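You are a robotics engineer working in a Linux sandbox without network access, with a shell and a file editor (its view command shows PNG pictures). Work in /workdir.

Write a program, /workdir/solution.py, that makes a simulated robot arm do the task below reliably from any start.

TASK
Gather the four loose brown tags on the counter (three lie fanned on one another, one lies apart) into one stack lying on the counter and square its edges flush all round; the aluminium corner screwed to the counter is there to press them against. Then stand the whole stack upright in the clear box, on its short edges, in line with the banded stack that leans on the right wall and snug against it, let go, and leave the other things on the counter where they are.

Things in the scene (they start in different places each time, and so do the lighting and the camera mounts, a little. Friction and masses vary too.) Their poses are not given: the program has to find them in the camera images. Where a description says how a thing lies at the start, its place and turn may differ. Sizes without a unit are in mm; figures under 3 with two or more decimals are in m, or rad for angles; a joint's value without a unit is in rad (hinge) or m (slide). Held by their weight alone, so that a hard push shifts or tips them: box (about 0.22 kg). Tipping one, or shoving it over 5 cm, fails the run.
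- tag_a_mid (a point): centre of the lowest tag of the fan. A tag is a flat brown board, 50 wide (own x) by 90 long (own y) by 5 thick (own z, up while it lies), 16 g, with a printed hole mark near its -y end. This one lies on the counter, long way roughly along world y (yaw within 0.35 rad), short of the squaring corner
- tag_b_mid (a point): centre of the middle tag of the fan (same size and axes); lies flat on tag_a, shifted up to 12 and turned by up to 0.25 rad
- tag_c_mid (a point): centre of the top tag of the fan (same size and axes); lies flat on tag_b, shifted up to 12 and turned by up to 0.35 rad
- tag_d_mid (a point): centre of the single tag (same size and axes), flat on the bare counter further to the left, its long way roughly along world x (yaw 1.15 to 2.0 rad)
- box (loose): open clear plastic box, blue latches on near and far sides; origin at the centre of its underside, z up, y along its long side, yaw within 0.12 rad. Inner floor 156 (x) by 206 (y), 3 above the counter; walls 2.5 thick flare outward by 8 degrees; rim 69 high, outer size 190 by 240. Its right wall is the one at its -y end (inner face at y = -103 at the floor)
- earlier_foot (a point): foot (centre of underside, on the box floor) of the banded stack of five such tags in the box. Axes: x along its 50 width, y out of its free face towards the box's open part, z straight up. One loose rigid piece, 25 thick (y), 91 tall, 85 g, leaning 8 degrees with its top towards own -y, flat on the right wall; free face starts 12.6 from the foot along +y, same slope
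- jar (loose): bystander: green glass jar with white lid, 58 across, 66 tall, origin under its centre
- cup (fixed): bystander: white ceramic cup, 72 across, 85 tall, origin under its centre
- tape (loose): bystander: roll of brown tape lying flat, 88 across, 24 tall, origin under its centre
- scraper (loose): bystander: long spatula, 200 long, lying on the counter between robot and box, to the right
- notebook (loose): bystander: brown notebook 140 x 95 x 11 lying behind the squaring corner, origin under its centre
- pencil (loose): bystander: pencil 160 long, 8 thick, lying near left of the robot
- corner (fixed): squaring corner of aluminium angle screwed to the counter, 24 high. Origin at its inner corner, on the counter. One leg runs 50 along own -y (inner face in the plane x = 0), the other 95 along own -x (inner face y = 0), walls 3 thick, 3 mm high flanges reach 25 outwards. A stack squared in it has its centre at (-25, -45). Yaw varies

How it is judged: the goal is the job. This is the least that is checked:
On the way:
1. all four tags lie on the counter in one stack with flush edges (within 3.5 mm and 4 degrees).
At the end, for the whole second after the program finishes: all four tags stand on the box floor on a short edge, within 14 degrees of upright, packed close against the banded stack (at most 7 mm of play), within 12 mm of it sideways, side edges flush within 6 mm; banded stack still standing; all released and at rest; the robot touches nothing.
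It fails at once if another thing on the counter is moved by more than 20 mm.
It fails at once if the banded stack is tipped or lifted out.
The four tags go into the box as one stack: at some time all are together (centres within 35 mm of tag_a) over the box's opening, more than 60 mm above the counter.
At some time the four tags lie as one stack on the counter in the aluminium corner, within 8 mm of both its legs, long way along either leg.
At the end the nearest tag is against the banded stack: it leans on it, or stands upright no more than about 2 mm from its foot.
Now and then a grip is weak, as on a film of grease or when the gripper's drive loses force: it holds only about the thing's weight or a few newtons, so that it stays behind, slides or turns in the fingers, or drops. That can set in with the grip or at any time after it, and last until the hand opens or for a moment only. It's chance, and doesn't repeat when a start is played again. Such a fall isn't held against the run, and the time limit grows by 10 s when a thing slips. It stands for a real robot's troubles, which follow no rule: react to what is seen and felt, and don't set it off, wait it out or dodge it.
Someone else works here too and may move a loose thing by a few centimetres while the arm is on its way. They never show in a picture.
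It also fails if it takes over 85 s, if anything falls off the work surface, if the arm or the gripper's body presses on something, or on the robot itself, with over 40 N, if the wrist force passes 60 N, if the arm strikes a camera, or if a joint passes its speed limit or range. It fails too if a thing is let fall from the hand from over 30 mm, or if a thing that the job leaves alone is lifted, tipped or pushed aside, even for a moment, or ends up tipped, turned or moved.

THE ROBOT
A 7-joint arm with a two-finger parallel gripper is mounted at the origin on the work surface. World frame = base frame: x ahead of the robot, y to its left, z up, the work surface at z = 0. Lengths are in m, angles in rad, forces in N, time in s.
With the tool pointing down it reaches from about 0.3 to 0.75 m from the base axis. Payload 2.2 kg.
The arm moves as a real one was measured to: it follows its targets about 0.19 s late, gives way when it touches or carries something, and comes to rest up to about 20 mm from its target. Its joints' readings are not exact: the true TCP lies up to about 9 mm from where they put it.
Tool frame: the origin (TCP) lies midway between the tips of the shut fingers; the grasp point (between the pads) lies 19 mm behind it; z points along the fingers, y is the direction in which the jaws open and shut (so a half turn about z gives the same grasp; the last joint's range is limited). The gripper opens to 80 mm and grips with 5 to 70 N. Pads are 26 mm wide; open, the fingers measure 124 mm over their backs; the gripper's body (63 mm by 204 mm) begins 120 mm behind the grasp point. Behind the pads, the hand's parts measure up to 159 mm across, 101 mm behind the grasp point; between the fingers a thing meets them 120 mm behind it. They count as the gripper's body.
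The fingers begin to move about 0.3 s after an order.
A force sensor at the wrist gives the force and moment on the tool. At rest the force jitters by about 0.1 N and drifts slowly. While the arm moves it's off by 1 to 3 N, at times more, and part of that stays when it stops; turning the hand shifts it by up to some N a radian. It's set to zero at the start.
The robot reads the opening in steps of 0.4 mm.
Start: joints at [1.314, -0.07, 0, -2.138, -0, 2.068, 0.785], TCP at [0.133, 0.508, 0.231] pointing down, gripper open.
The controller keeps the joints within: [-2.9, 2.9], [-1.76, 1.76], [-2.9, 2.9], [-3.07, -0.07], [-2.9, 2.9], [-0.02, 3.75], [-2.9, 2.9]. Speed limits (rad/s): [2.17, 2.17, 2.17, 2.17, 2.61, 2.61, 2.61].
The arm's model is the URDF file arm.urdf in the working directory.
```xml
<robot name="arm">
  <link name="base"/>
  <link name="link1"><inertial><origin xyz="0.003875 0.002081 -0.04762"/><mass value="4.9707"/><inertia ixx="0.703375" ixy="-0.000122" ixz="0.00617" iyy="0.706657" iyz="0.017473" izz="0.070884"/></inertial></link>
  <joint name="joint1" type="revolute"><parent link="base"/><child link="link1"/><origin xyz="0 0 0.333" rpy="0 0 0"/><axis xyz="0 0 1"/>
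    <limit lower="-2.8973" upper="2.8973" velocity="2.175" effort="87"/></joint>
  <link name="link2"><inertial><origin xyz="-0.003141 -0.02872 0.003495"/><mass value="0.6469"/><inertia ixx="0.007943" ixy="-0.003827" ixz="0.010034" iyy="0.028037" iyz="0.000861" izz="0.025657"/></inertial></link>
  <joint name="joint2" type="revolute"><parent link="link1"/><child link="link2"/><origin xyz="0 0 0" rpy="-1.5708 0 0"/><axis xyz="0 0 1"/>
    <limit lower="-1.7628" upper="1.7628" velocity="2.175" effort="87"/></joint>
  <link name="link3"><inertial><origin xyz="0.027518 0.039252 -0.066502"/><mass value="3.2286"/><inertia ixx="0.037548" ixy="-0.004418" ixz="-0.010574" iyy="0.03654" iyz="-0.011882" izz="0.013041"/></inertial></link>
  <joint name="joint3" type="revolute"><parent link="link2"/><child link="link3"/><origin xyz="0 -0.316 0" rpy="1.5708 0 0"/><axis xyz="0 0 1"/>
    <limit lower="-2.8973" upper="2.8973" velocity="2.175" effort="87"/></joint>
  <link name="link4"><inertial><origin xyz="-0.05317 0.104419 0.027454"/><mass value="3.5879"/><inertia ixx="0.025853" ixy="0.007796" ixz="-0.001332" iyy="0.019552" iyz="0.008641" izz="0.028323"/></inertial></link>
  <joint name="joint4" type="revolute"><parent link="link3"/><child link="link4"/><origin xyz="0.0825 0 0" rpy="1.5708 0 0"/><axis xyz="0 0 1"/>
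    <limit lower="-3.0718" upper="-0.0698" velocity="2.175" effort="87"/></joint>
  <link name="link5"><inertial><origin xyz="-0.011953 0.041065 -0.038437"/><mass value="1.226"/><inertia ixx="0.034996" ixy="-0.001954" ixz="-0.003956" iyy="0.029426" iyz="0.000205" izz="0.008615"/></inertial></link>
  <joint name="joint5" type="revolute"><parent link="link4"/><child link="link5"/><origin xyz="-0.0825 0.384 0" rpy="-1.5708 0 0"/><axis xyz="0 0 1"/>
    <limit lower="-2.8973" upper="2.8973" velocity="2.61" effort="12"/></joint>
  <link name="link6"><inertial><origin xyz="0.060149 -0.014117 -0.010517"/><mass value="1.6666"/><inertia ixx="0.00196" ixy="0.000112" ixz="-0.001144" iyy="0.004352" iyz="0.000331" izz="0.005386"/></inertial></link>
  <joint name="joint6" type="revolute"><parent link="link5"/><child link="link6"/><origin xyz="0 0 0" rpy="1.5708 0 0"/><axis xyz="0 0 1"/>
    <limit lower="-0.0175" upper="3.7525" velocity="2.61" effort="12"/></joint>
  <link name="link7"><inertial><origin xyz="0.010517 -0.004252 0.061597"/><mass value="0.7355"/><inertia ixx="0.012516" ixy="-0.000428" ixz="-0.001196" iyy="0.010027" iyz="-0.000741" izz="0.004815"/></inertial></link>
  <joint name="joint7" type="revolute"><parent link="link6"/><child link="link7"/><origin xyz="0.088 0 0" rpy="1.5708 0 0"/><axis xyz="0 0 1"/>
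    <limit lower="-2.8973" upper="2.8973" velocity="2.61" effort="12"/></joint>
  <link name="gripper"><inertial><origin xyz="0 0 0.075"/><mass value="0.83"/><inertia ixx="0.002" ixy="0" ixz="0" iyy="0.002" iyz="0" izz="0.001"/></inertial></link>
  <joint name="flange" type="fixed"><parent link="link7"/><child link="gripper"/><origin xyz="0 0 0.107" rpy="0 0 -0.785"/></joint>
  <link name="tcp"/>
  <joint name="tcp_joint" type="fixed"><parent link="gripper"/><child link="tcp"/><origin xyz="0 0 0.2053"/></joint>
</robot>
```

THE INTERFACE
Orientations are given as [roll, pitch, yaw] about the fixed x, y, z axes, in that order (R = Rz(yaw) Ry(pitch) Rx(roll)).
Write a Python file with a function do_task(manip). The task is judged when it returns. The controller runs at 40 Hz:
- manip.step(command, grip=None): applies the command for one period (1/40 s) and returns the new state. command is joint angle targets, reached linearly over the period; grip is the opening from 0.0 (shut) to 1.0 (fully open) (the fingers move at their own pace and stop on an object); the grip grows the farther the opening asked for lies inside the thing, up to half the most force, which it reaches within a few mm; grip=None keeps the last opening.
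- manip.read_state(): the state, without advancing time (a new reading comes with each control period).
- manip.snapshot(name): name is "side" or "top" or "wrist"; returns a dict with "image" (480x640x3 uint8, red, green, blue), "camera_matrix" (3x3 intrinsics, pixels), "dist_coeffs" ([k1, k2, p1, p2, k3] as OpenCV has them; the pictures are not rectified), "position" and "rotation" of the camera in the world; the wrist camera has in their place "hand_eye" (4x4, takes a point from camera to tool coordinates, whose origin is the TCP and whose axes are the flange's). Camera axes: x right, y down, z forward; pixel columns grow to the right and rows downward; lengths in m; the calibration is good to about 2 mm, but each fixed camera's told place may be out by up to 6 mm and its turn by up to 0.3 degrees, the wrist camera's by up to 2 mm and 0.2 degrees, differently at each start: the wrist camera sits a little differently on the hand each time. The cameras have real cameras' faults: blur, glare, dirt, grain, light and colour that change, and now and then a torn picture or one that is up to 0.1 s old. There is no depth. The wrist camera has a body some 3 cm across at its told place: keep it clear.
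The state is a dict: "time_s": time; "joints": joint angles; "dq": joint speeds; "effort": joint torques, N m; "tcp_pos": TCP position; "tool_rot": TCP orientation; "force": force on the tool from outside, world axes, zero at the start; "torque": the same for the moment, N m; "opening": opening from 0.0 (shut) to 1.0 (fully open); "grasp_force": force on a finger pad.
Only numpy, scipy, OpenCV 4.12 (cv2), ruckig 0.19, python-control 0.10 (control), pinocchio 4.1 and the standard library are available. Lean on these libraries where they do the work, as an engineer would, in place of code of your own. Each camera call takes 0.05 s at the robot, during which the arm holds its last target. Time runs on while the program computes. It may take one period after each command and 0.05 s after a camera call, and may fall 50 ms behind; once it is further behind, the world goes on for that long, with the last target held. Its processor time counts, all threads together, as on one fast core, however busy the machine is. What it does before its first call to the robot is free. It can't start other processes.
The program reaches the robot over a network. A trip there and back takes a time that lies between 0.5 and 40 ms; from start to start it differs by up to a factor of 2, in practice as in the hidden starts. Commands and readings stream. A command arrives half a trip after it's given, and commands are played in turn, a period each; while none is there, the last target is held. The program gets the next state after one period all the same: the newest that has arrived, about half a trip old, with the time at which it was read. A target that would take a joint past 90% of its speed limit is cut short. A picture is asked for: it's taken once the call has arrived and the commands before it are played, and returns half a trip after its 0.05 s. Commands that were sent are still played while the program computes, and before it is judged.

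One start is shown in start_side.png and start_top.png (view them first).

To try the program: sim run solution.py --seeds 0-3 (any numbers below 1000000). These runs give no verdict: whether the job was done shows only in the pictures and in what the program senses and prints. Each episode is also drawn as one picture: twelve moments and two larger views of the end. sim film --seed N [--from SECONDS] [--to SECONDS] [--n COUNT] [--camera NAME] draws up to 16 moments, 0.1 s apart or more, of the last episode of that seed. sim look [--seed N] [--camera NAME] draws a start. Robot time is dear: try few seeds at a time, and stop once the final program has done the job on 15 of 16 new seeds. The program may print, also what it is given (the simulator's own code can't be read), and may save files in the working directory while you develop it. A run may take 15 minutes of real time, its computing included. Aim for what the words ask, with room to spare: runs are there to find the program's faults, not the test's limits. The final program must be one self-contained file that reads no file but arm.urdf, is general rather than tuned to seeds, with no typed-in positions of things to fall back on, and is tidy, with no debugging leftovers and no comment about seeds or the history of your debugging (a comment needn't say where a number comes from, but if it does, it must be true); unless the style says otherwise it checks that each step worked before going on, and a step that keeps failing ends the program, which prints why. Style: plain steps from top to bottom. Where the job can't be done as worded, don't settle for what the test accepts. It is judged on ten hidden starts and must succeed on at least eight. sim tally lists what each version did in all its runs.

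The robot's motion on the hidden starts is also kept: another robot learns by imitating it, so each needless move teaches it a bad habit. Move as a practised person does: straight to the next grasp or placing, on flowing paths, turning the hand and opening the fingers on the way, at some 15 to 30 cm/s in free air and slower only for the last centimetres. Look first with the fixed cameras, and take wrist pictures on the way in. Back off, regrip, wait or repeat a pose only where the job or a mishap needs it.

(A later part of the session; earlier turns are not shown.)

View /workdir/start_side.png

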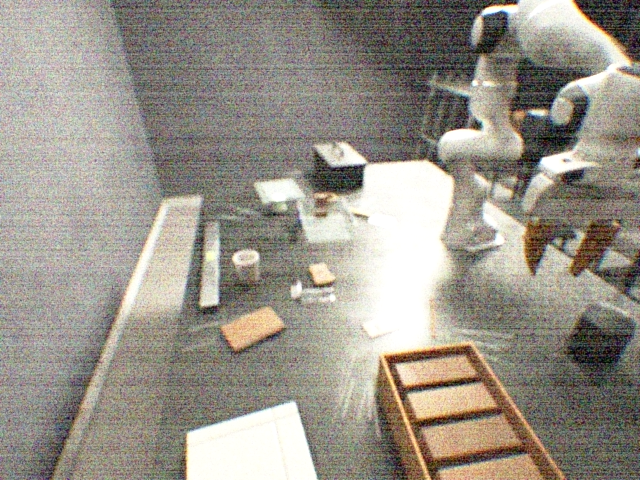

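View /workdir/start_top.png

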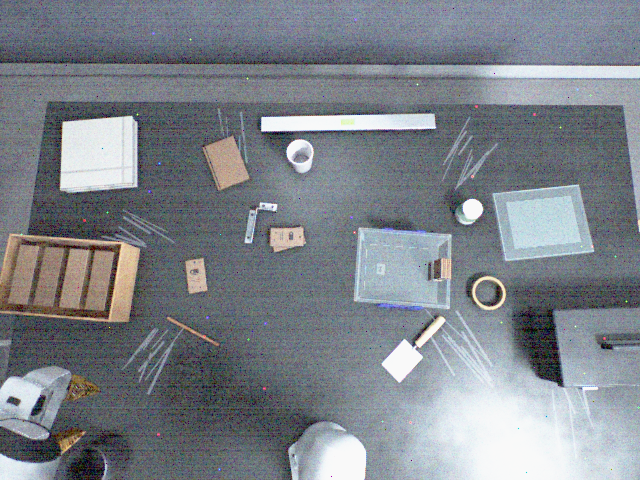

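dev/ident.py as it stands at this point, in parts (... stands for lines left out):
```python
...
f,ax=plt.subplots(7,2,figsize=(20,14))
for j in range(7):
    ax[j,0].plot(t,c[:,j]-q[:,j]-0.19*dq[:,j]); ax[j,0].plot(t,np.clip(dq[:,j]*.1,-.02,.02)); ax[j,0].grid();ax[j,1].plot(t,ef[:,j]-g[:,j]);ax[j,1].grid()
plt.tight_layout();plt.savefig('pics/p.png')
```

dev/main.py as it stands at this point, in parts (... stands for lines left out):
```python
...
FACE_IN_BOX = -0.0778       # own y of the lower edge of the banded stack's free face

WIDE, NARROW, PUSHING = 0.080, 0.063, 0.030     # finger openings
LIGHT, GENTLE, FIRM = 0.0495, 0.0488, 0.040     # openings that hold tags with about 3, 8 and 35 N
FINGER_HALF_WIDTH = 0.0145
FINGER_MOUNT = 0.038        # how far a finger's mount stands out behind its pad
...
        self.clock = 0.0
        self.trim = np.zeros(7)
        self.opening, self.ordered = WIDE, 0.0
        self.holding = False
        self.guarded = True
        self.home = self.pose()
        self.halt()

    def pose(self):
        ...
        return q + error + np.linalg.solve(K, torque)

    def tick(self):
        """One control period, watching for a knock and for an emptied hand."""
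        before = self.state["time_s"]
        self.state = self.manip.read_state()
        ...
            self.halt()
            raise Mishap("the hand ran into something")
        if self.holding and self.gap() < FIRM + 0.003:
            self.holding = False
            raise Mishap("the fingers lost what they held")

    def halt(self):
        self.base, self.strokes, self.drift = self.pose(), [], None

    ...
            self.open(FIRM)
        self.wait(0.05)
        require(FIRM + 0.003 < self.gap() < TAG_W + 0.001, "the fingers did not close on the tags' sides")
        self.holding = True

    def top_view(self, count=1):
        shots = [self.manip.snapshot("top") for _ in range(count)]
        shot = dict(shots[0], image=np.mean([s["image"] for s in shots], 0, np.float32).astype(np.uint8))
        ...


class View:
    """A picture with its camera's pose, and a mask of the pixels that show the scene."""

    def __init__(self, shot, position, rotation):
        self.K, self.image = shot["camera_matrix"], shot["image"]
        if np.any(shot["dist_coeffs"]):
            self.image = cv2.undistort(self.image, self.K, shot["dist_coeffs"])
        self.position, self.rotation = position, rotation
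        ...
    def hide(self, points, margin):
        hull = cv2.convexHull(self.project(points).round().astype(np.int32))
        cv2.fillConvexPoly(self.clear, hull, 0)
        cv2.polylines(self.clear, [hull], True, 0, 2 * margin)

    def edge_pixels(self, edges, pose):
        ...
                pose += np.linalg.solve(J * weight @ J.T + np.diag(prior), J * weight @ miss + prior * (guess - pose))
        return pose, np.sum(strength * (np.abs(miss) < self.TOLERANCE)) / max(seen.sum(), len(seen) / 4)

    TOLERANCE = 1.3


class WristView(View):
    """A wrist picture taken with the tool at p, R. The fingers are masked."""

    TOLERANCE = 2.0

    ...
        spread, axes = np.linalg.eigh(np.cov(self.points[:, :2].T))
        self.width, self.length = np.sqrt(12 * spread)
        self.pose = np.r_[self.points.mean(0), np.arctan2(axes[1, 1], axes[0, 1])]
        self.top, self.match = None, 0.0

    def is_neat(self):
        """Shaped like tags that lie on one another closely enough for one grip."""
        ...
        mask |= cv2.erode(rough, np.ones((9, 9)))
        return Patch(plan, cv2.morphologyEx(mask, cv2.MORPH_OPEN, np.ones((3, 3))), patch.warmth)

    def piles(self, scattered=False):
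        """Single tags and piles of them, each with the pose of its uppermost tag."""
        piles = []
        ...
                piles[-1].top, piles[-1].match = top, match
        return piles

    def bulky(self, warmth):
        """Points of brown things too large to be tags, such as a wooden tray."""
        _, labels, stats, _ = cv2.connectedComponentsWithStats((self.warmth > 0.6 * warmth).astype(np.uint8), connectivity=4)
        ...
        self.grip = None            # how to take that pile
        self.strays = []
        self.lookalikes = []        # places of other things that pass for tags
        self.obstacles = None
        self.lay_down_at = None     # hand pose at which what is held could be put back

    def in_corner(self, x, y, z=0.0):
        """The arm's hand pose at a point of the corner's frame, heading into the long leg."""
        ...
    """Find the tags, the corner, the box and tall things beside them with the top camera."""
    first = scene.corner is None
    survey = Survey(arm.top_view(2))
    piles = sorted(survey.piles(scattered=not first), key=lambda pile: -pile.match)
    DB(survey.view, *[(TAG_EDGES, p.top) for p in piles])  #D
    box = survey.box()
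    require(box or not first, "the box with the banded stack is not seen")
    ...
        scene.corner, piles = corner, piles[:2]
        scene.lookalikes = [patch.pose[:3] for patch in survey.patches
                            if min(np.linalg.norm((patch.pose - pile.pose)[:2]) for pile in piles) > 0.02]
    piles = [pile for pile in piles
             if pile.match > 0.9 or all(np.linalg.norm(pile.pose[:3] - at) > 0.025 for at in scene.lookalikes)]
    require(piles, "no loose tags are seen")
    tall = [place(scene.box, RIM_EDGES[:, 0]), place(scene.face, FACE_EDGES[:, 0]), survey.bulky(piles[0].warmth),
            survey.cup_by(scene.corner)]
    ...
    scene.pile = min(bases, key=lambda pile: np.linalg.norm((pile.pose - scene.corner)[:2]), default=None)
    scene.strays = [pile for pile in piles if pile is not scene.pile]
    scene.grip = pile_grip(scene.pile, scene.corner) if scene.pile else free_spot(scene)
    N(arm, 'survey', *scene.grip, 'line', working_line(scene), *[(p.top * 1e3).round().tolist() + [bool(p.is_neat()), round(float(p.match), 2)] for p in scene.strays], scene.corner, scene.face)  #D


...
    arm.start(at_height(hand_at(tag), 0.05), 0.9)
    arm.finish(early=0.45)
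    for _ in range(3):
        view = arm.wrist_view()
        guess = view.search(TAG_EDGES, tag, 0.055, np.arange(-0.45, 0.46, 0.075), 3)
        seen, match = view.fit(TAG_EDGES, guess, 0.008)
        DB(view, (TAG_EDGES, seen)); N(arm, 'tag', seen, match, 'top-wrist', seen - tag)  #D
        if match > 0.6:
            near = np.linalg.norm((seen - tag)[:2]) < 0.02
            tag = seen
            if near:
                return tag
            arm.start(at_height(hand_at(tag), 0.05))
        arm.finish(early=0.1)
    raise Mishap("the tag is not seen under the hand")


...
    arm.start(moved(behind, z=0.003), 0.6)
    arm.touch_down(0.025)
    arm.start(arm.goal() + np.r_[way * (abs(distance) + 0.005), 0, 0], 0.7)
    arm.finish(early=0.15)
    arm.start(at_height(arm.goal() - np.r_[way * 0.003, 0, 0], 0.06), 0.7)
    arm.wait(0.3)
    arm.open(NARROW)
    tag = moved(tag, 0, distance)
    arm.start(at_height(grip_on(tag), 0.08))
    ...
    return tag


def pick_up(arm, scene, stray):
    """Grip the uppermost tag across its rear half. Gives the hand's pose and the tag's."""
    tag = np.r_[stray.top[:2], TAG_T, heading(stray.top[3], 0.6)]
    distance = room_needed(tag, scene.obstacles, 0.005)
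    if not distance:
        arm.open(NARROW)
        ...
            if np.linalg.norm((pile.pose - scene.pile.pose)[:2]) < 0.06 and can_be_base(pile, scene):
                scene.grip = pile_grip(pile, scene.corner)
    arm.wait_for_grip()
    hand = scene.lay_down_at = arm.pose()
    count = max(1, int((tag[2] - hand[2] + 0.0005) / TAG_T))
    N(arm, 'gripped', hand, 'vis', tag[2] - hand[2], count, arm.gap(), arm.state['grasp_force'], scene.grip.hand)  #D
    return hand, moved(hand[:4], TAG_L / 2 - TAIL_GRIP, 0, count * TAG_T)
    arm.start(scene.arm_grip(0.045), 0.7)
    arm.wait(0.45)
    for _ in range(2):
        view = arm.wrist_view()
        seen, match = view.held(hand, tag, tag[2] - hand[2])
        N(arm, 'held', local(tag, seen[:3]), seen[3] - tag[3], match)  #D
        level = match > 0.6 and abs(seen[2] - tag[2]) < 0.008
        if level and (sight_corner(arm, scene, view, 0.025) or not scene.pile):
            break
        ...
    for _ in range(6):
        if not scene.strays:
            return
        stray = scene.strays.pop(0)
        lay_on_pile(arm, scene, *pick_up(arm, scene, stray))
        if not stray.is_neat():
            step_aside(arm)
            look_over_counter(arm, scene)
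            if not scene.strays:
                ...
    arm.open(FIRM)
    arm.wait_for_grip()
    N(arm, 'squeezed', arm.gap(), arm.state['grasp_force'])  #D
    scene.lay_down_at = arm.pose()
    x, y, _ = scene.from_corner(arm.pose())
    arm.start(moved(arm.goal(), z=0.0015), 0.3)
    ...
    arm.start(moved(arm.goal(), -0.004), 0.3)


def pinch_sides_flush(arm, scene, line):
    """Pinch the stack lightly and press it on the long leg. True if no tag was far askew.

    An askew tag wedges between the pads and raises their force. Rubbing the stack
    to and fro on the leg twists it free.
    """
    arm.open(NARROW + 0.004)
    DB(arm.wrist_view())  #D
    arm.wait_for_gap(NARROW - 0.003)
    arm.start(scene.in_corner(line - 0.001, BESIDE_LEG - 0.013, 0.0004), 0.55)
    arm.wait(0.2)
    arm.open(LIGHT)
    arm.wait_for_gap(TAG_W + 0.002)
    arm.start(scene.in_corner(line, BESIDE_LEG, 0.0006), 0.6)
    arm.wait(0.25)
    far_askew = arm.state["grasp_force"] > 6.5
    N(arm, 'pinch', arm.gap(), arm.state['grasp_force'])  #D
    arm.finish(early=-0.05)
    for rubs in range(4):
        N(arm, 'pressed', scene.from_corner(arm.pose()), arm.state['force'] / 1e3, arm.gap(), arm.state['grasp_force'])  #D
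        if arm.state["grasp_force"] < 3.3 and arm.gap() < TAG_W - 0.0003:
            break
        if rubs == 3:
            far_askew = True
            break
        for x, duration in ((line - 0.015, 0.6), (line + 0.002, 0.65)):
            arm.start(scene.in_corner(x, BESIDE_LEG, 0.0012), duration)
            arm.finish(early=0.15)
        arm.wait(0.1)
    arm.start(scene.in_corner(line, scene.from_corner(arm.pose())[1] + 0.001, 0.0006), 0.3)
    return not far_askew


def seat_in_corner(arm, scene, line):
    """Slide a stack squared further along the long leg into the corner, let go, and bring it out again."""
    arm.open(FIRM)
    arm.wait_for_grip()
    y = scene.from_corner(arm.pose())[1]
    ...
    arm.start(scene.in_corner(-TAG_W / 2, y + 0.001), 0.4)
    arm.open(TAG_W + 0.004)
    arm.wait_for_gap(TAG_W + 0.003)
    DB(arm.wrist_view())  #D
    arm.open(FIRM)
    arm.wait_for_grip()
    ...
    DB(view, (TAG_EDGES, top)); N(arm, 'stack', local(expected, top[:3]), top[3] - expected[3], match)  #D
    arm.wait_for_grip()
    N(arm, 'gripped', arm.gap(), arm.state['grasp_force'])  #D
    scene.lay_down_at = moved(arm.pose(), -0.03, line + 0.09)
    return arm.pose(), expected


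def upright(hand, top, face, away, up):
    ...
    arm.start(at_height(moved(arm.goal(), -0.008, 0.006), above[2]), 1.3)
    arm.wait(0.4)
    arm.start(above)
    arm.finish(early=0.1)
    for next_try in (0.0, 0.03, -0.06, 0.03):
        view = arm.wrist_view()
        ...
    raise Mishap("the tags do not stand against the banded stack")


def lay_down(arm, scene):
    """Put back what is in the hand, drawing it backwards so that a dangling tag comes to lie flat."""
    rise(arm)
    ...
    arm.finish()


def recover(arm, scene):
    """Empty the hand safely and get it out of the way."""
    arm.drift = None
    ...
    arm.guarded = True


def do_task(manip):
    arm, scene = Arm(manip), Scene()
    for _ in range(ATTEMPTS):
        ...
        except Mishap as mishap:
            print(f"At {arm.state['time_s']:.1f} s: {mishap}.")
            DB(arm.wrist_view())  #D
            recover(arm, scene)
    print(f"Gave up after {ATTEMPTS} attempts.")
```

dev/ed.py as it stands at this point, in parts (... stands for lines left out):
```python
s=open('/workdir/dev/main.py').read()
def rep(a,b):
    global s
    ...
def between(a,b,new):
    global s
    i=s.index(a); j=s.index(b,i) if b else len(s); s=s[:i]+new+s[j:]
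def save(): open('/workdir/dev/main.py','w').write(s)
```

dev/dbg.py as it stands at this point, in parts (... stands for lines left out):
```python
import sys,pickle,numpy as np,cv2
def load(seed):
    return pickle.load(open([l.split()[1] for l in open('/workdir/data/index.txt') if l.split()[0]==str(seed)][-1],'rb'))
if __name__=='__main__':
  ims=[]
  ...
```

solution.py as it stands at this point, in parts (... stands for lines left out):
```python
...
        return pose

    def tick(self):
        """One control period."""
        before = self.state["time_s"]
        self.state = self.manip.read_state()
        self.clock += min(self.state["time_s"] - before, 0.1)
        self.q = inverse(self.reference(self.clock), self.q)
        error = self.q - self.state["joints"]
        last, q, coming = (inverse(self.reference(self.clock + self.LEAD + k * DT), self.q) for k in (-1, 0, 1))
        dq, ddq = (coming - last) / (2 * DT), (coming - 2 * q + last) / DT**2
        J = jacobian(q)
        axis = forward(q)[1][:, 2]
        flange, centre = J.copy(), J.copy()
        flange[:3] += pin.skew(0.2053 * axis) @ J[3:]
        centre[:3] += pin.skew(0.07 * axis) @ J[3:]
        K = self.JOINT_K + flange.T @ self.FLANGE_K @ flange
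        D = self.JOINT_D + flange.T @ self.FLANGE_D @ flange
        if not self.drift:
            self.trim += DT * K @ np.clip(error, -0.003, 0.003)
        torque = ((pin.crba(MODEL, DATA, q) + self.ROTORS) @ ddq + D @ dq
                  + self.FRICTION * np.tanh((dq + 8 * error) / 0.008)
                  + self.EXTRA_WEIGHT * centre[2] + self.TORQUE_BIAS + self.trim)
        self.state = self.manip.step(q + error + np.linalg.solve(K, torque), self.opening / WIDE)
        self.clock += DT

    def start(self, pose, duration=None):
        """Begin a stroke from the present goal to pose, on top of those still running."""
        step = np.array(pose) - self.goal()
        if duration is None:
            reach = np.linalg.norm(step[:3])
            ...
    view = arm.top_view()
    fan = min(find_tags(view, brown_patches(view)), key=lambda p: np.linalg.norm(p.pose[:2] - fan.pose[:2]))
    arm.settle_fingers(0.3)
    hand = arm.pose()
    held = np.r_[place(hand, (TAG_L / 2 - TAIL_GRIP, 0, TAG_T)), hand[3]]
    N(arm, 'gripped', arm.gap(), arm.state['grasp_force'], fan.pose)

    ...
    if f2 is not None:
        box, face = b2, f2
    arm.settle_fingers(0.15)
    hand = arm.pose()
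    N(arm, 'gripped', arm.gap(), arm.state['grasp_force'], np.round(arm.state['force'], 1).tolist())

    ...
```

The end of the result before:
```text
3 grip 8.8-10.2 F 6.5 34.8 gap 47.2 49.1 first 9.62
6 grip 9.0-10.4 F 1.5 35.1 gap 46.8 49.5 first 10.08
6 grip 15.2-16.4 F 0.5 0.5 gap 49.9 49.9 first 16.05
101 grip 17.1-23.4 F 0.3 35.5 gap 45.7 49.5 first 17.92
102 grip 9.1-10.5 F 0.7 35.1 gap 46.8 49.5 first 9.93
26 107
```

```bash
cd /workdir && cat dev/zoom.py; python3 dev/zoom.py 100,103,104,105 -7,-6,-5,-4,-2
```

View /workdir/pics/s.png

```text
import sys;sys.path.insert(0,'dev')
from dbg import load
import cv2,numpy as np
rows=[]
for seed in sys.argv[1].split(','):
    dbg=load(seed)[2]; r=[]
    for i in map(int,sys.argv[2].split(',')):
        im,clear,ms=dbg[max(min(i,len(dbg)-1),-len(dbg))]; im=im.copy()
        for m in ms:
            for p in m[::2]: cv2.circle(im,(int(p[0]*16),int(p[1]*16)),14,(255,0,0),-1,cv2.LINE_AA,4)
        im=im[20:400,170:444].copy(); cv2.putText(im,'%s/%d'%(seed,i),(5,20),0,.6,(255,255,0),2); r.append(im)
    rows.append(np.hstack(r))
cv2.imwrite('pics/s.png',np.vstack(rows)[...,::-1])
```

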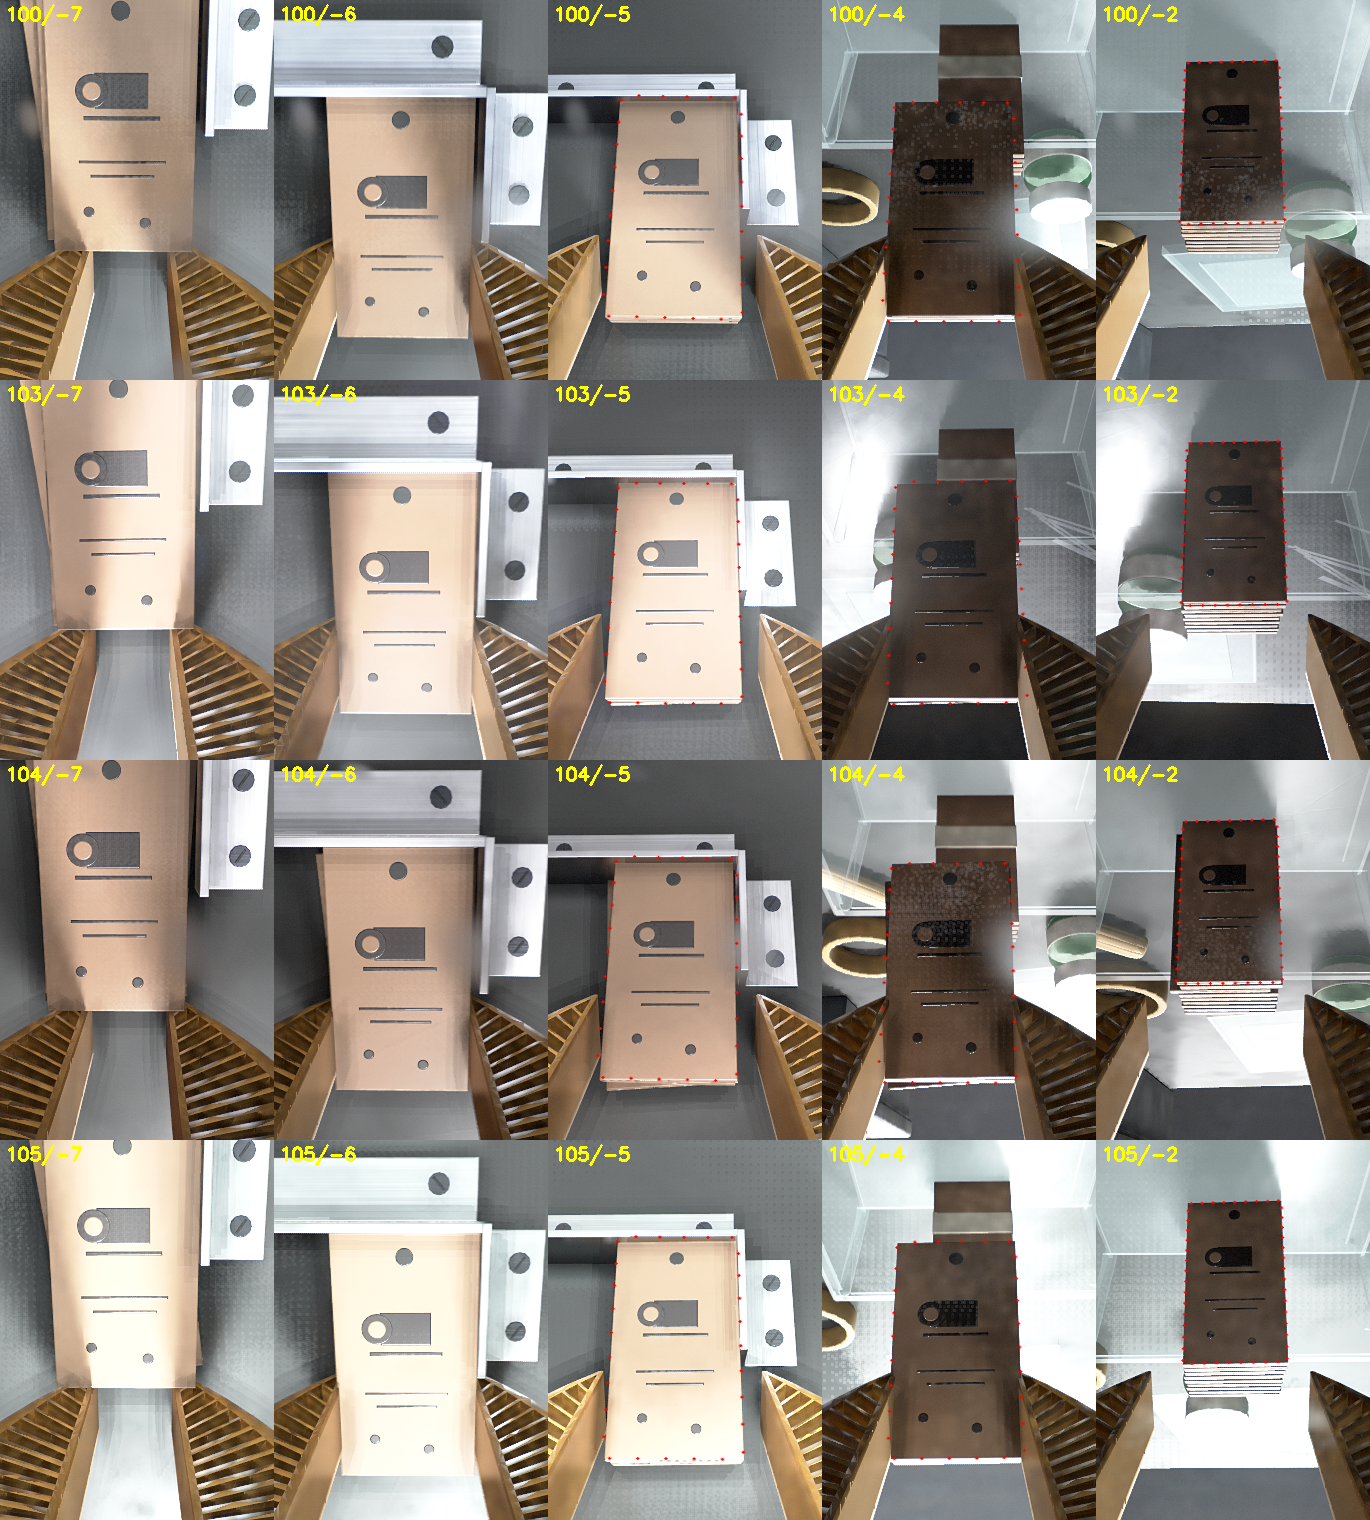

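```bash
cd /workdir && cat > dev/rub.py <<'EOF'
import sys;sys.path.insert(0,'dev');sys.path.insert(0,'.')
from dbg import load
import numpy as np,matplotlib; matplotlib.use('Agg'); import matplotlib.pyplot as plt
seeds=sys.argv[1].split(',')
f,ax=plt.subplots(3,len(seeds),figsize=(22,12),squeeze=False,sharex='col')
for k,s in enumerate(seeds):
    log,pics,_=load(s); S=[l[2] for l in log]; g=lambda n:np.array([x[n] for x in S]); t=g('time_s')
    cmd=np.array([l[1] for l in log])*80; i=np.flatnonzero(np.abs(cmd-49.5)<0.3); i=i[:np.r_[np.flatnonzero(np.diff(i)>1),len(i)-1][0]+1]
    m=slice(i[0]+8,i[-1]+14); yaw=g('tool_rot')[i[-1]][2]; R=np.array([[np.cos(yaw),-np.sin(yaw),0],[np.sin(yaw),np.cos(yaw),0],[0,0,1]])
    p=(g('tcp_pos')-g('tcp_pos')[i[-1]])@R*1e3
    ax[0,k].plot(t[m],p[m]); ax[0,k].set_title(s+' fwd,left,up'); ax[1,k].plot(t[m],(g('force')@R)[m]); ax[2,k].plot(t[m],g('grasp_force')[m]); ax[2,k].set_ylim(0,10)
    for a in ax[:,k]: a.grid()
plt.tight_layout();plt.savefig('pics/p.png')
EOF
python3 dev/rub.py 100,101,103,104,105,17,26
```

View /workdir/pics/p.png

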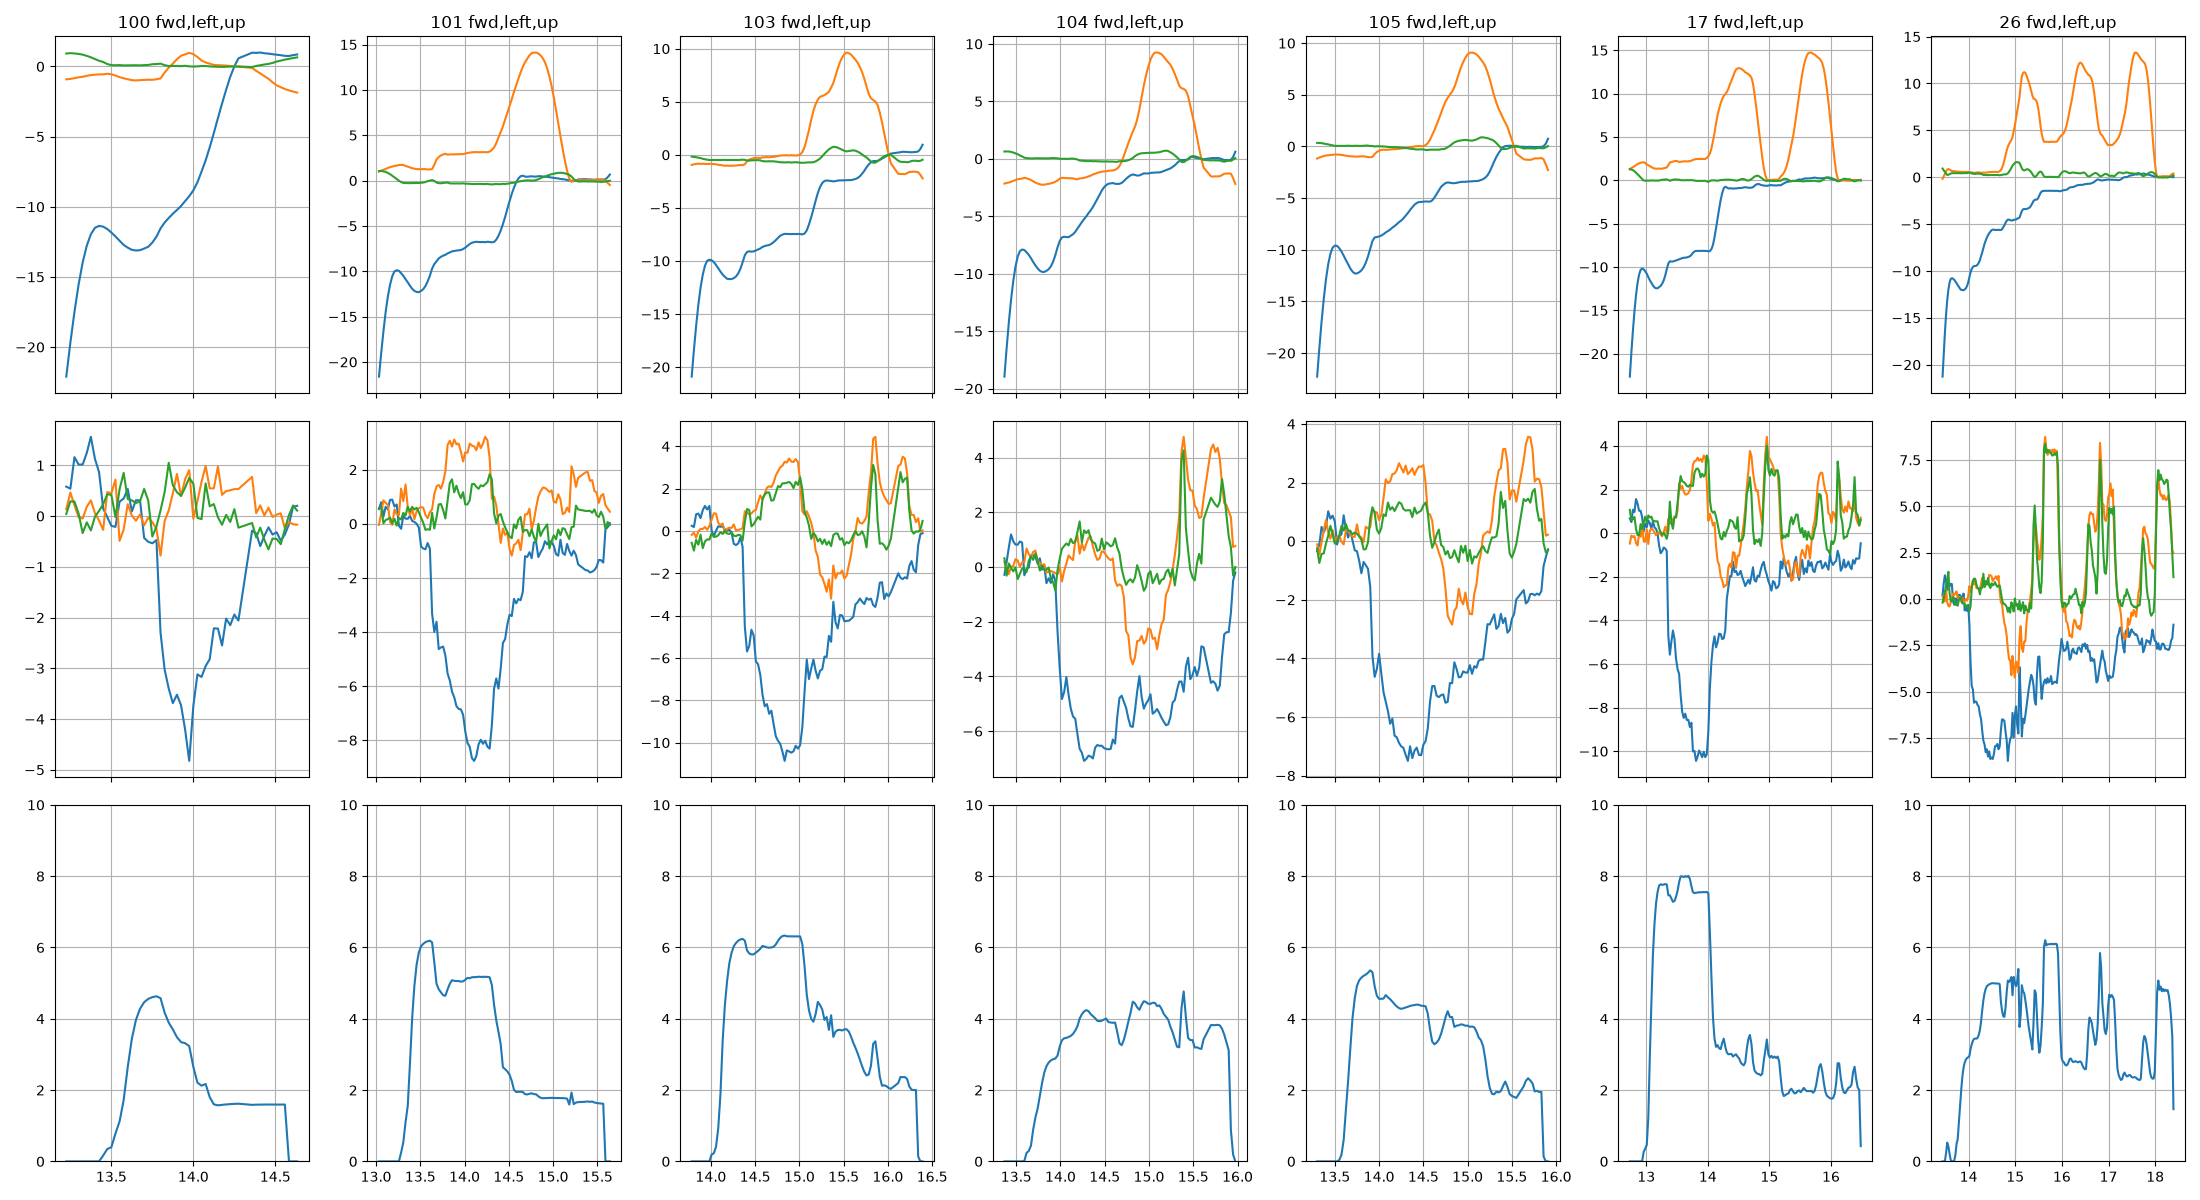

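```bash
cd /workdir && cp dev/main.py dev/main_v14.py && cat > dev/e2.py <<'EOF'
exec(open('dev/ed.py').read())
rep('''LIGHT, GENTLE, FIRM = 0.0495, 0.0488, 0.040     # openings that hold tags with about 3, 8 and 35 N''',
'''LIGHT, FIRM = 0.0495, 0.040                     # openings that hold tags with about 2 and 35 N''')
rep('''        self.holding = False
        self.guarded = True
        self.home = self.pose()
''','''        self.holding = False
        self.guarded = True
        self.home = self.taken_at = self.pose()
''')
between('''        """One control period, watching''','''    def halt(self):''','''        """One control period."""
        before = self.state["time_s"]
        self.state = self.manip.read_state()
        self.clock += min(self.state["time_s"] - before, 0.1)
        self.state = self.manip.step(self.joint_target(), self.opening / WIDE)
        self.clock += DT
        self.forces.append(self.state["force"])
        trouble = self.trouble()
        if trouble:
            self.holding = False
            self.halt()
            raise Mishap(trouble)

    def trouble(self):
        """A knock, an emptied hand, or a grip that weakens while its load can still be put straight back."""
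        if self.guarded and np.linalg.norm(self.state["force"]) > 22:
            return "the hand ran into something"
        if self.holding and self.gap() < FIRM + 0.003:
            return "the fingers lost what they held"
        if self.holding and self.state["grasp_force"] < 12:
            x, y, z = (self.pose() - self.taken_at)[:3]
            if z > 0.003 and np.hypot(x, y) < 0.05:
                return "the grip went weak"
        return None

''')
rep('''        self.holding = True

''','''        self.holding, self.taken_at = True, self.pose()

''')
rep('''    """A picture with its camera's pose, and a mask of the pixels that show the scene."""

''','''    """A picture with its camera's pose, and a mask of the pixels that show the scene."""

    TOLERANCE = 1.3     # pixels between a model edge and a picture edge that counts as its match

''')
rep('''
    TOLERANCE = 1.3


class WristView''','''

class WristView''')
rep('''        self.top, self.match = None, 0.0
''','''        self.tops, self.match = [], 0.0
''')
between('''    def piles(self, scattered=False):''','''    def bulky(''','''    def tops(self, patch):
        """Tags that lie uppermost in a patch, each with the share of its outline that is seen."""
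        if patch.is_neat():
            guesses = [self.view.search(TAG_EDGES, patch.pose, 0.012, np.arange(-0.3, 0.31, 0.1))]
        else:
            guesses = []
            for _ in range(3):
                guesses.append(self.view.search(TAG_EDGES, patch.pose, patch.length / 2, np.arange(0, np.pi, 0.1), brown=True))
                self.view.hide(place(guesses[-1], TAG_EDGES[:, 0]), margin=0)
            self.view.clear[:] = 1
        fits = [self.view.fit(TAG_EDGES, guess, spans=(2, 2)) for guess in guesses]
        return [(top, match) for top, match in fits
                if match > 0.7 and np.linalg.norm(patch.points - top[:3], axis=1).min() < 0.012]

    def piles(self, heaps=False):
        """Single tags and neat piles of them, and on request untidy heaps too. The clearest come first."""
        piles = []
        for patch in self.patches:
            if patch.is_neat() or heaps and 0.0035 < patch.area < 0.019 and patch.width > 0.04:
                tops = self.tops(patch)
                if tops:
                    pile = self.sharpened(patch) if patch.is_neat() else patch
                    pile.tops, pile.match = tops, max(match for _, match in tops)
                    piles.append(pile)
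        return sorted(piles, key=lambda pile: -pile.match)

''')
rep('''        cv2.polylines(self.clear, [hull], True, 0, 2 * margin)''','''        cv2.polylines(self.clear, [hull], True, 0, max(2 * margin, 1))''')
rep('''        self.obstacles = None
        self.lay_down_at = None     # hand pose at which what is held could be put back
''','''        self.obstacles = None       # points of tall things
        self.tried = []             # hand poses at which strays have been reached for

    def real_tags(self, piles):
        return [pile for pile in piles if pile.match > 0.9
                or all(np.linalg.norm(pile.pose[:3] - at) > 0.025 for at in self.lookalikes)]
''')
rep('''    piles = sorted(survey.piles(scattered=not first), key=lambda pile: -pile.match)
    DB(survey.view, *[(TAG_EDGES, p.top) for p in piles])  #D''','''    piles = survey.piles(heaps=not first)
    DB(survey.view, *[(TAG_EDGES, t) for p in piles for t, _ in p.tops])  #D''')
rep('''    piles = [pile for pile in piles
             if pile.match > 0.9 or all(np.linalg.norm(pile.pose[:3] - at) > 0.025 for at in scene.lookalikes)]
''','''    piles = scene.real_tags(piles)
''')
rep('''*[(p.top * 1e3).round().tolist() + [bool(p.is_neat()), round(float(p.match), 2)] for p in scene.strays]''','''*[(t * 1e3).round().tolist() + [bool(p.is_neat()), round(float(m), 2), round(p.width * 1e3), round(p.length * 1e3)] for p in scene.strays for t, m in p.tops]''')
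rep('''def pick_up(arm, scene, stray):
    """Grip the uppermost tag across its rear half. Gives the hand's pose and the tag's."""
    tag = np.r_[stray.top[:2], TAG_T, heading(stray.top[3], 0.6)]
''','''def easiest_stray(scene):
    """The stray and its uppermost tag, heading away from the end that leaves the fingers most room."""
    walls = place(scene.corner, CORNER_EDGES[:, 0])
    options = []
    for stray in scene.strays:
        for top, match in stray.tops:
            usual = heading(top[3], 0.6)
            for yaw in (usual, usual + np.pi if usual < 0.6 else usual - np.pi):
                tag = np.r_[top[:2], TAG_T, yaw]
                cost = 1 - match + 0.1 * (yaw != usual)
                for points, weight in ((walls, 0.2), (stray.points, 0 if stray.is_neat() else 0.01)):
                    x, y, _ = local(grip_on(tag), points).T
                    cost += weight * np.sum((np.abs(x) < FINGER_HALF_WIDTH) & (np.abs(np.abs(y) - 0.034) < 0.006))
                if not stray.is_neat():
                    cost += sum(np.linalg.norm((grip_on(tag) - hand)[:2]) < 0.012 for hand in scene.tried)
                if -1.3 < yaw < 3.4:
                    options.append((cost, stray, tag))
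    return min(options, key=lambda option: option[0])[1:]


def pick_up(arm, scene, tag):
    """Grip a tag across its rear half. Gives the hand's pose and the tag's."""
    scene.tried.append(grip_on(tag))
''')
rep('''    hand = scene.lay_down_at = arm.pose()
''','''    hand = arm.pose()
''')
rep('''        stray = scene.strays.pop(0)
        lay_on_pile(arm, scene, *pick_up(arm, scene, stray))
        if not stray.is_neat():
''','''        stray, tag = easiest_stray(scene)
        scene.strays.remove(stray)
        lay_on_pile(arm, scene, *pick_up(arm, scene, tag))
        if stray.width > 0.058 or stray.length > 0.1:
''')
rep('''    scene.lay_down_at = arm.pose()
''','')
between('''def pinch_sides_flush(''','''def seat_in_corner(''','''def pinch_sides_flush(arm, scene, line):
    """Pinch the stack lightly and press it on the long leg. True if it comes out flush.

    An askew tag wedges between the pads and raises their force. Rubbing the stack
    to and fro on the leg twists it free.
    """
    def flush():
        return arm.state["grasp_force"] < 2.4 and arm.gap() < TAG_W

    arm.open(NARROW + 0.004)
    DB(arm.wrist_view())  #D
    arm.wait_for_gap(NARROW - 0.003)
    arm.start(scene.in_corner(line - 0.001, BESIDE_LEG - 0.013, 0.0004), 0.55)
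    arm.wait(0.2)
    arm.open(LIGHT)
    arm.wait_for_gap(TAG_W + 0.002)
    arm.start(scene.in_corner(line, BESIDE_LEG, 0.001), 0.6)
    arm.finish(early=-0.05)
    N(arm, 'pressed', scene.from_corner(arm.pose()), arm.state['force'] / 1e3, arm.gap(), arm.state['grasp_force'])  #D
    if not flush():
        for x in (-0.015, 0.002, -0.012, 0.002, -0.010, 0.002):
            arm.start(scene.in_corner(line + x, BESIDE_LEG, 0.002), 0.65)
            if arm.wait_until(flush, 0.55):
                break
        N(arm, 'rubbed', x, scene.from_corner(arm.pose()), arm.state['grasp_force'])  #D
        arm.halt()
        arm.start(scene.in_corner(line, scene.from_corner(arm.pose())[1] - 0.001, 0.002), 0.45)
        arm.finish(early=0.15)
        arm.start(scene.in_corner(line, BESIDE_LEG + 0.001, 0.001), 0.35)
        arm.finish(early=-0.05)
        N(arm, 'pressed', scene.from_corner(arm.pose()), arm.state['force'] / 1e3, arm.gap(), arm.state['grasp_force'])  #D
    arm.start(scene.in_corner(line, scene.from_corner(arm.pose())[1], 0.0006), 0.3)
    return flush()


''')
rep('''    view = arm.wrist_view()
    expected = scene.in_corner(line, -TAG_L / 2 - 0.003, STACK_T)[:4]
    top, match = view.fit(TAG_EDGES, view.search(TAG_EDGES, expected, 0.01, [0], 2, brown=True), 0.002)
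    DB(view, (TAG_EDGES, top)); N(arm, 'stack', local(expected, top[:3]), top[3] - expected[3], match)  #D
''','''    DB(arm.wrist_view())  #D
''')
rep('''    scene.lay_down_at = moved(arm.pose(), -0.03, line + 0.09)
    return arm.pose(), expected
''','''    return arm.pose(), scene.in_corner(line, -TAG_L / 2 - 0.004, STACK_T)[:4]
''')
rep('''    arm.finish(early=0.1)
    for next_try in''','''    arm.finish(early=0.15)
    left = scene.real_tags(Survey(arm.top_view()).piles())
    require(all(pile.pose[1] < scene.box[1] + 0.12 for pile in left), "a tag has stayed behind")
    for next_try in''')
between('''def lay_down(''','''def do_task(''','''def put_back(arm):
    """Set what is in the hand down where it was taken, on whatever stayed behind there."""
    spot = moved(arm.taken_at, -0.008, 0.005)
    if np.linalg.norm((arm.pose() - spot)[:2]) > 0.07:
        rise(arm)
        arm.start(at_height(spot, 0.14))
        arm.finish(early=0.5)
    arm.start(at_height(spot, min(arm.goal()[2], spot[2] + 0.075)))
    arm.creep((0, 0, -0.04), arm.goal()[2] - spot[2], 2.5)
    height = min(arm.pose()[2] - spot[2], 0.07)
    N(arm, 'put back', height, arm.gap(), arm.state['grasp_force'])  #D
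    if height > 0.022:
        # The tags dangle: loosen them and swing the hand back and down about their lower ends.
        arm.open(LIGHT)
        arm.wait(0.25)
        arm.start(moved(arm.goal(), np.sqrt(0.07**2 - height**2) - 0.07), 0.9)
        arm.wait(0.25)
        arm.start(at_height(arm.goal(), spot[2] + 0.008), 0.9)
        arm.finish(early=0.3)


def recover(arm):
    """Empty the hand safely and get it out of the way."""
    if np.linalg.norm(arm.goal() - arm.home) < 0.01:
        return
    arm.holding = False
    if arm.opening == FIRM and FIRM + 0.003 < arm.gap() and arm.pose()[2] > arm.taken_at[2] + 0.003:
        try:
            put_back(arm)
        except Mishap as mishap:
            print(f"While putting the tags back: {mishap}.")
    else:
        arm.start(moved(arm.pose(), z=0.002), 0.5)
    arm.guarded = False
    arm.open(max(NARROW, arm.gap()))
    arm.wait_until(lambda: arm.gap() > NARROW - 0.005)
    step_aside(arm)
    arm.guarded = True


''')
rep("recover(arm, scene)","recover(arm)")
save()
EOF
python3 dev/e2.py && cat dev/t_top.py && cat > dev/t_left.py <<'EOF'
import sys,pickle,time,numpy as np
exec(open('dev/main.py').read())
def V(shot): return View(shot, shot["position"], pin.rpy.rpyToMatrix(np.array(shot["rotation"])))
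for line in open('data/index.txt'):
    s,f=line.split(); log,pics,_=pickle.load(open(f,'rb'))
    tops=[p for p in pics if p[0]=='top']
    if len(log)<300 or tops[-1][2]['tcp_pos'][1]>0: continue
    t=time.process_time(); P=Survey(V(tops[-1][1])).piles(); t=time.process_time()-t
    P0=Survey(V(tops[0][1])).piles()
    print(s,'%.3f'%t,[(p.pose[:2].round(2).tolist(),round(float(p.match),2)) for p in P],'| first',[(round(p.width*1e3),round(p.length*1e3)) for p in P0])
EOF
python3 dev/t_left.py
```

```text
import sys,pickle,time;sys.path.insert(0,'dev')
from main import *
import main
cv2.setNumThreads(1)
np.set_printoptions(precision=0,suppress=True,linewidth=170)
CUP=outline([(36*np.cos(a),36*np.sin(a),85) for a in np.linspace(0,2*np.pi,33)],spacing=.01)
class FA:
    state={'time_s':0}
    def top_view(s,n=1): return s.v
main.N=lambda *a:None
seen=set();ims=[]
for l in open('data/tops.txt'):
    s,f=l.split()
    if f in seen: continue
    seen.add(f); d=pickle.load(open(f,'rb'))[1][0][1]
    a=FA(); a.v=v=View(d,d['position'],pin.rpy.rpyToMatrix(d['rotation'])); sc=Scene()
    try: look_over_counter(a,sc)
    except Mishap as e: print(s,'FAIL',e); continue
    g=v.search(CUP,moved(sc.corner,.11,-.12),.11,[0]); cup,m=v.fit(CUP,g,spans=(2,2))
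    t=np.r_[sc.strays[0].top[:2],0,heading(sc.strays[0].top[3],.6)]
    print(s,'corner',sc.corner[[0,1,3]]*1e3,'cup',local(sc.corner,cup[:3])[:2]*1e3,'%.2f'%m,'grip',local(sc.corner,sc.grip[:3])[:2]*1e3,'pile',sc.pile is not None,len(sc.strays),'%.2f'%sc.pile.match,'box',local(sc.corner,place(sc.box,(0,.12,0)))[:2]*1e3,'cup-face',local(sc.face,cup[:3])[:2]*1e3,'sweep %.3f'%room_needed(t,sc.obstacles,.005),'d',t[:2]*1e3)
    im=v.image.copy()
    for p in v.project(place(cup,CUP)).mean(1): cv2.circle(im,(int(p[0]),int(p[1])),0,(255,0,0),-1)
    u=v.project(sc.corner[:3]).astype(int); im=im[u[1]-90:u[1]+70,u[0]-50:u[0]+140].copy(); cv2.putText(im,s,(5,20),0,.6,(255,255,0),2); ims.append(im)
while len(ims)%10: ims.append(ims[0]*0)
cv2.imwrite('pics/s.png',np.vstack([np.hstack(ims[i:i+10]) for i in range(0,len(ims),10)])[...,::-1])
0 0.091 [([0.71, -0.25], 0.84)] | first [(53, 92), (55, 100)]
3 0.042 [([0.54, -0.2], 0.74)] | first [(53, 91), (59, 101), (72, 85)]
1 0.044 [([0.34, -0.18], 0.72)] | first [(54, 91), (57, 96)]
2 0.032 [([0.77, -0.12], 0.85)] | first [(54, 92), (56, 100)]
3 0.032 [] | first [(53, 91), (59, 101), (72, 85)]
0 0.032 [([0.71, -0.26], 0.8)] | first [(53, 92), (55, 100)]
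4 0.027 [] | first [(53, 91), (56, 106)]
5 0.034 [] | first [(53, 93), (58, 95), (66, 88)]
6 0.042 [([0.71, -0.26], 0.83)] | first [(52, 91), (61, 97)]
17 0.040 [([0.67, -0.2], 0.8)] | first [(53, 92), (59, 97)]
26 0.037 [([0.73, -0.15], 0.77)] | first [(52, 91), (59, 96), (56, 85)]
10 0.038 [([0.56, -0.22], 0.73), ([0.67, -0.23], 0.71)] | first [(53, 92), (65, 99)]
17 0.035 [([0.67, -0.21], 0.71)] | first [(53, 92), (59, 97)]
26 0.032 [] | first [(52, 91), (59, 96), (56, 85)]
10 0.038 [([0.57, -0.23], 0.77), ([0.67, -0.23], 0.71)] | first [(53, 92), (65, 99)]
18 0.039 [] | first [(54, 93), (59, 101), (44, 84)]
100 0.033 [([0.71, -0.19], 0.71)] | first [(52, 92), (59, 113)]
102 0.038 [([0.45, -0.26], 0.79), ([0.56, -0.27], 0.73)] | first [(53, 92), (62, 110)]
103 0.027 [] | first [(53, 92), (58, 103)]
104 0.035 [([0.64, -0.16], 0.8)] | first [(51, 90), (57, 96)]
105 0.029 [([0.7, -0.17], 0.76)] | first [(52, 92), (57, 99)]
```

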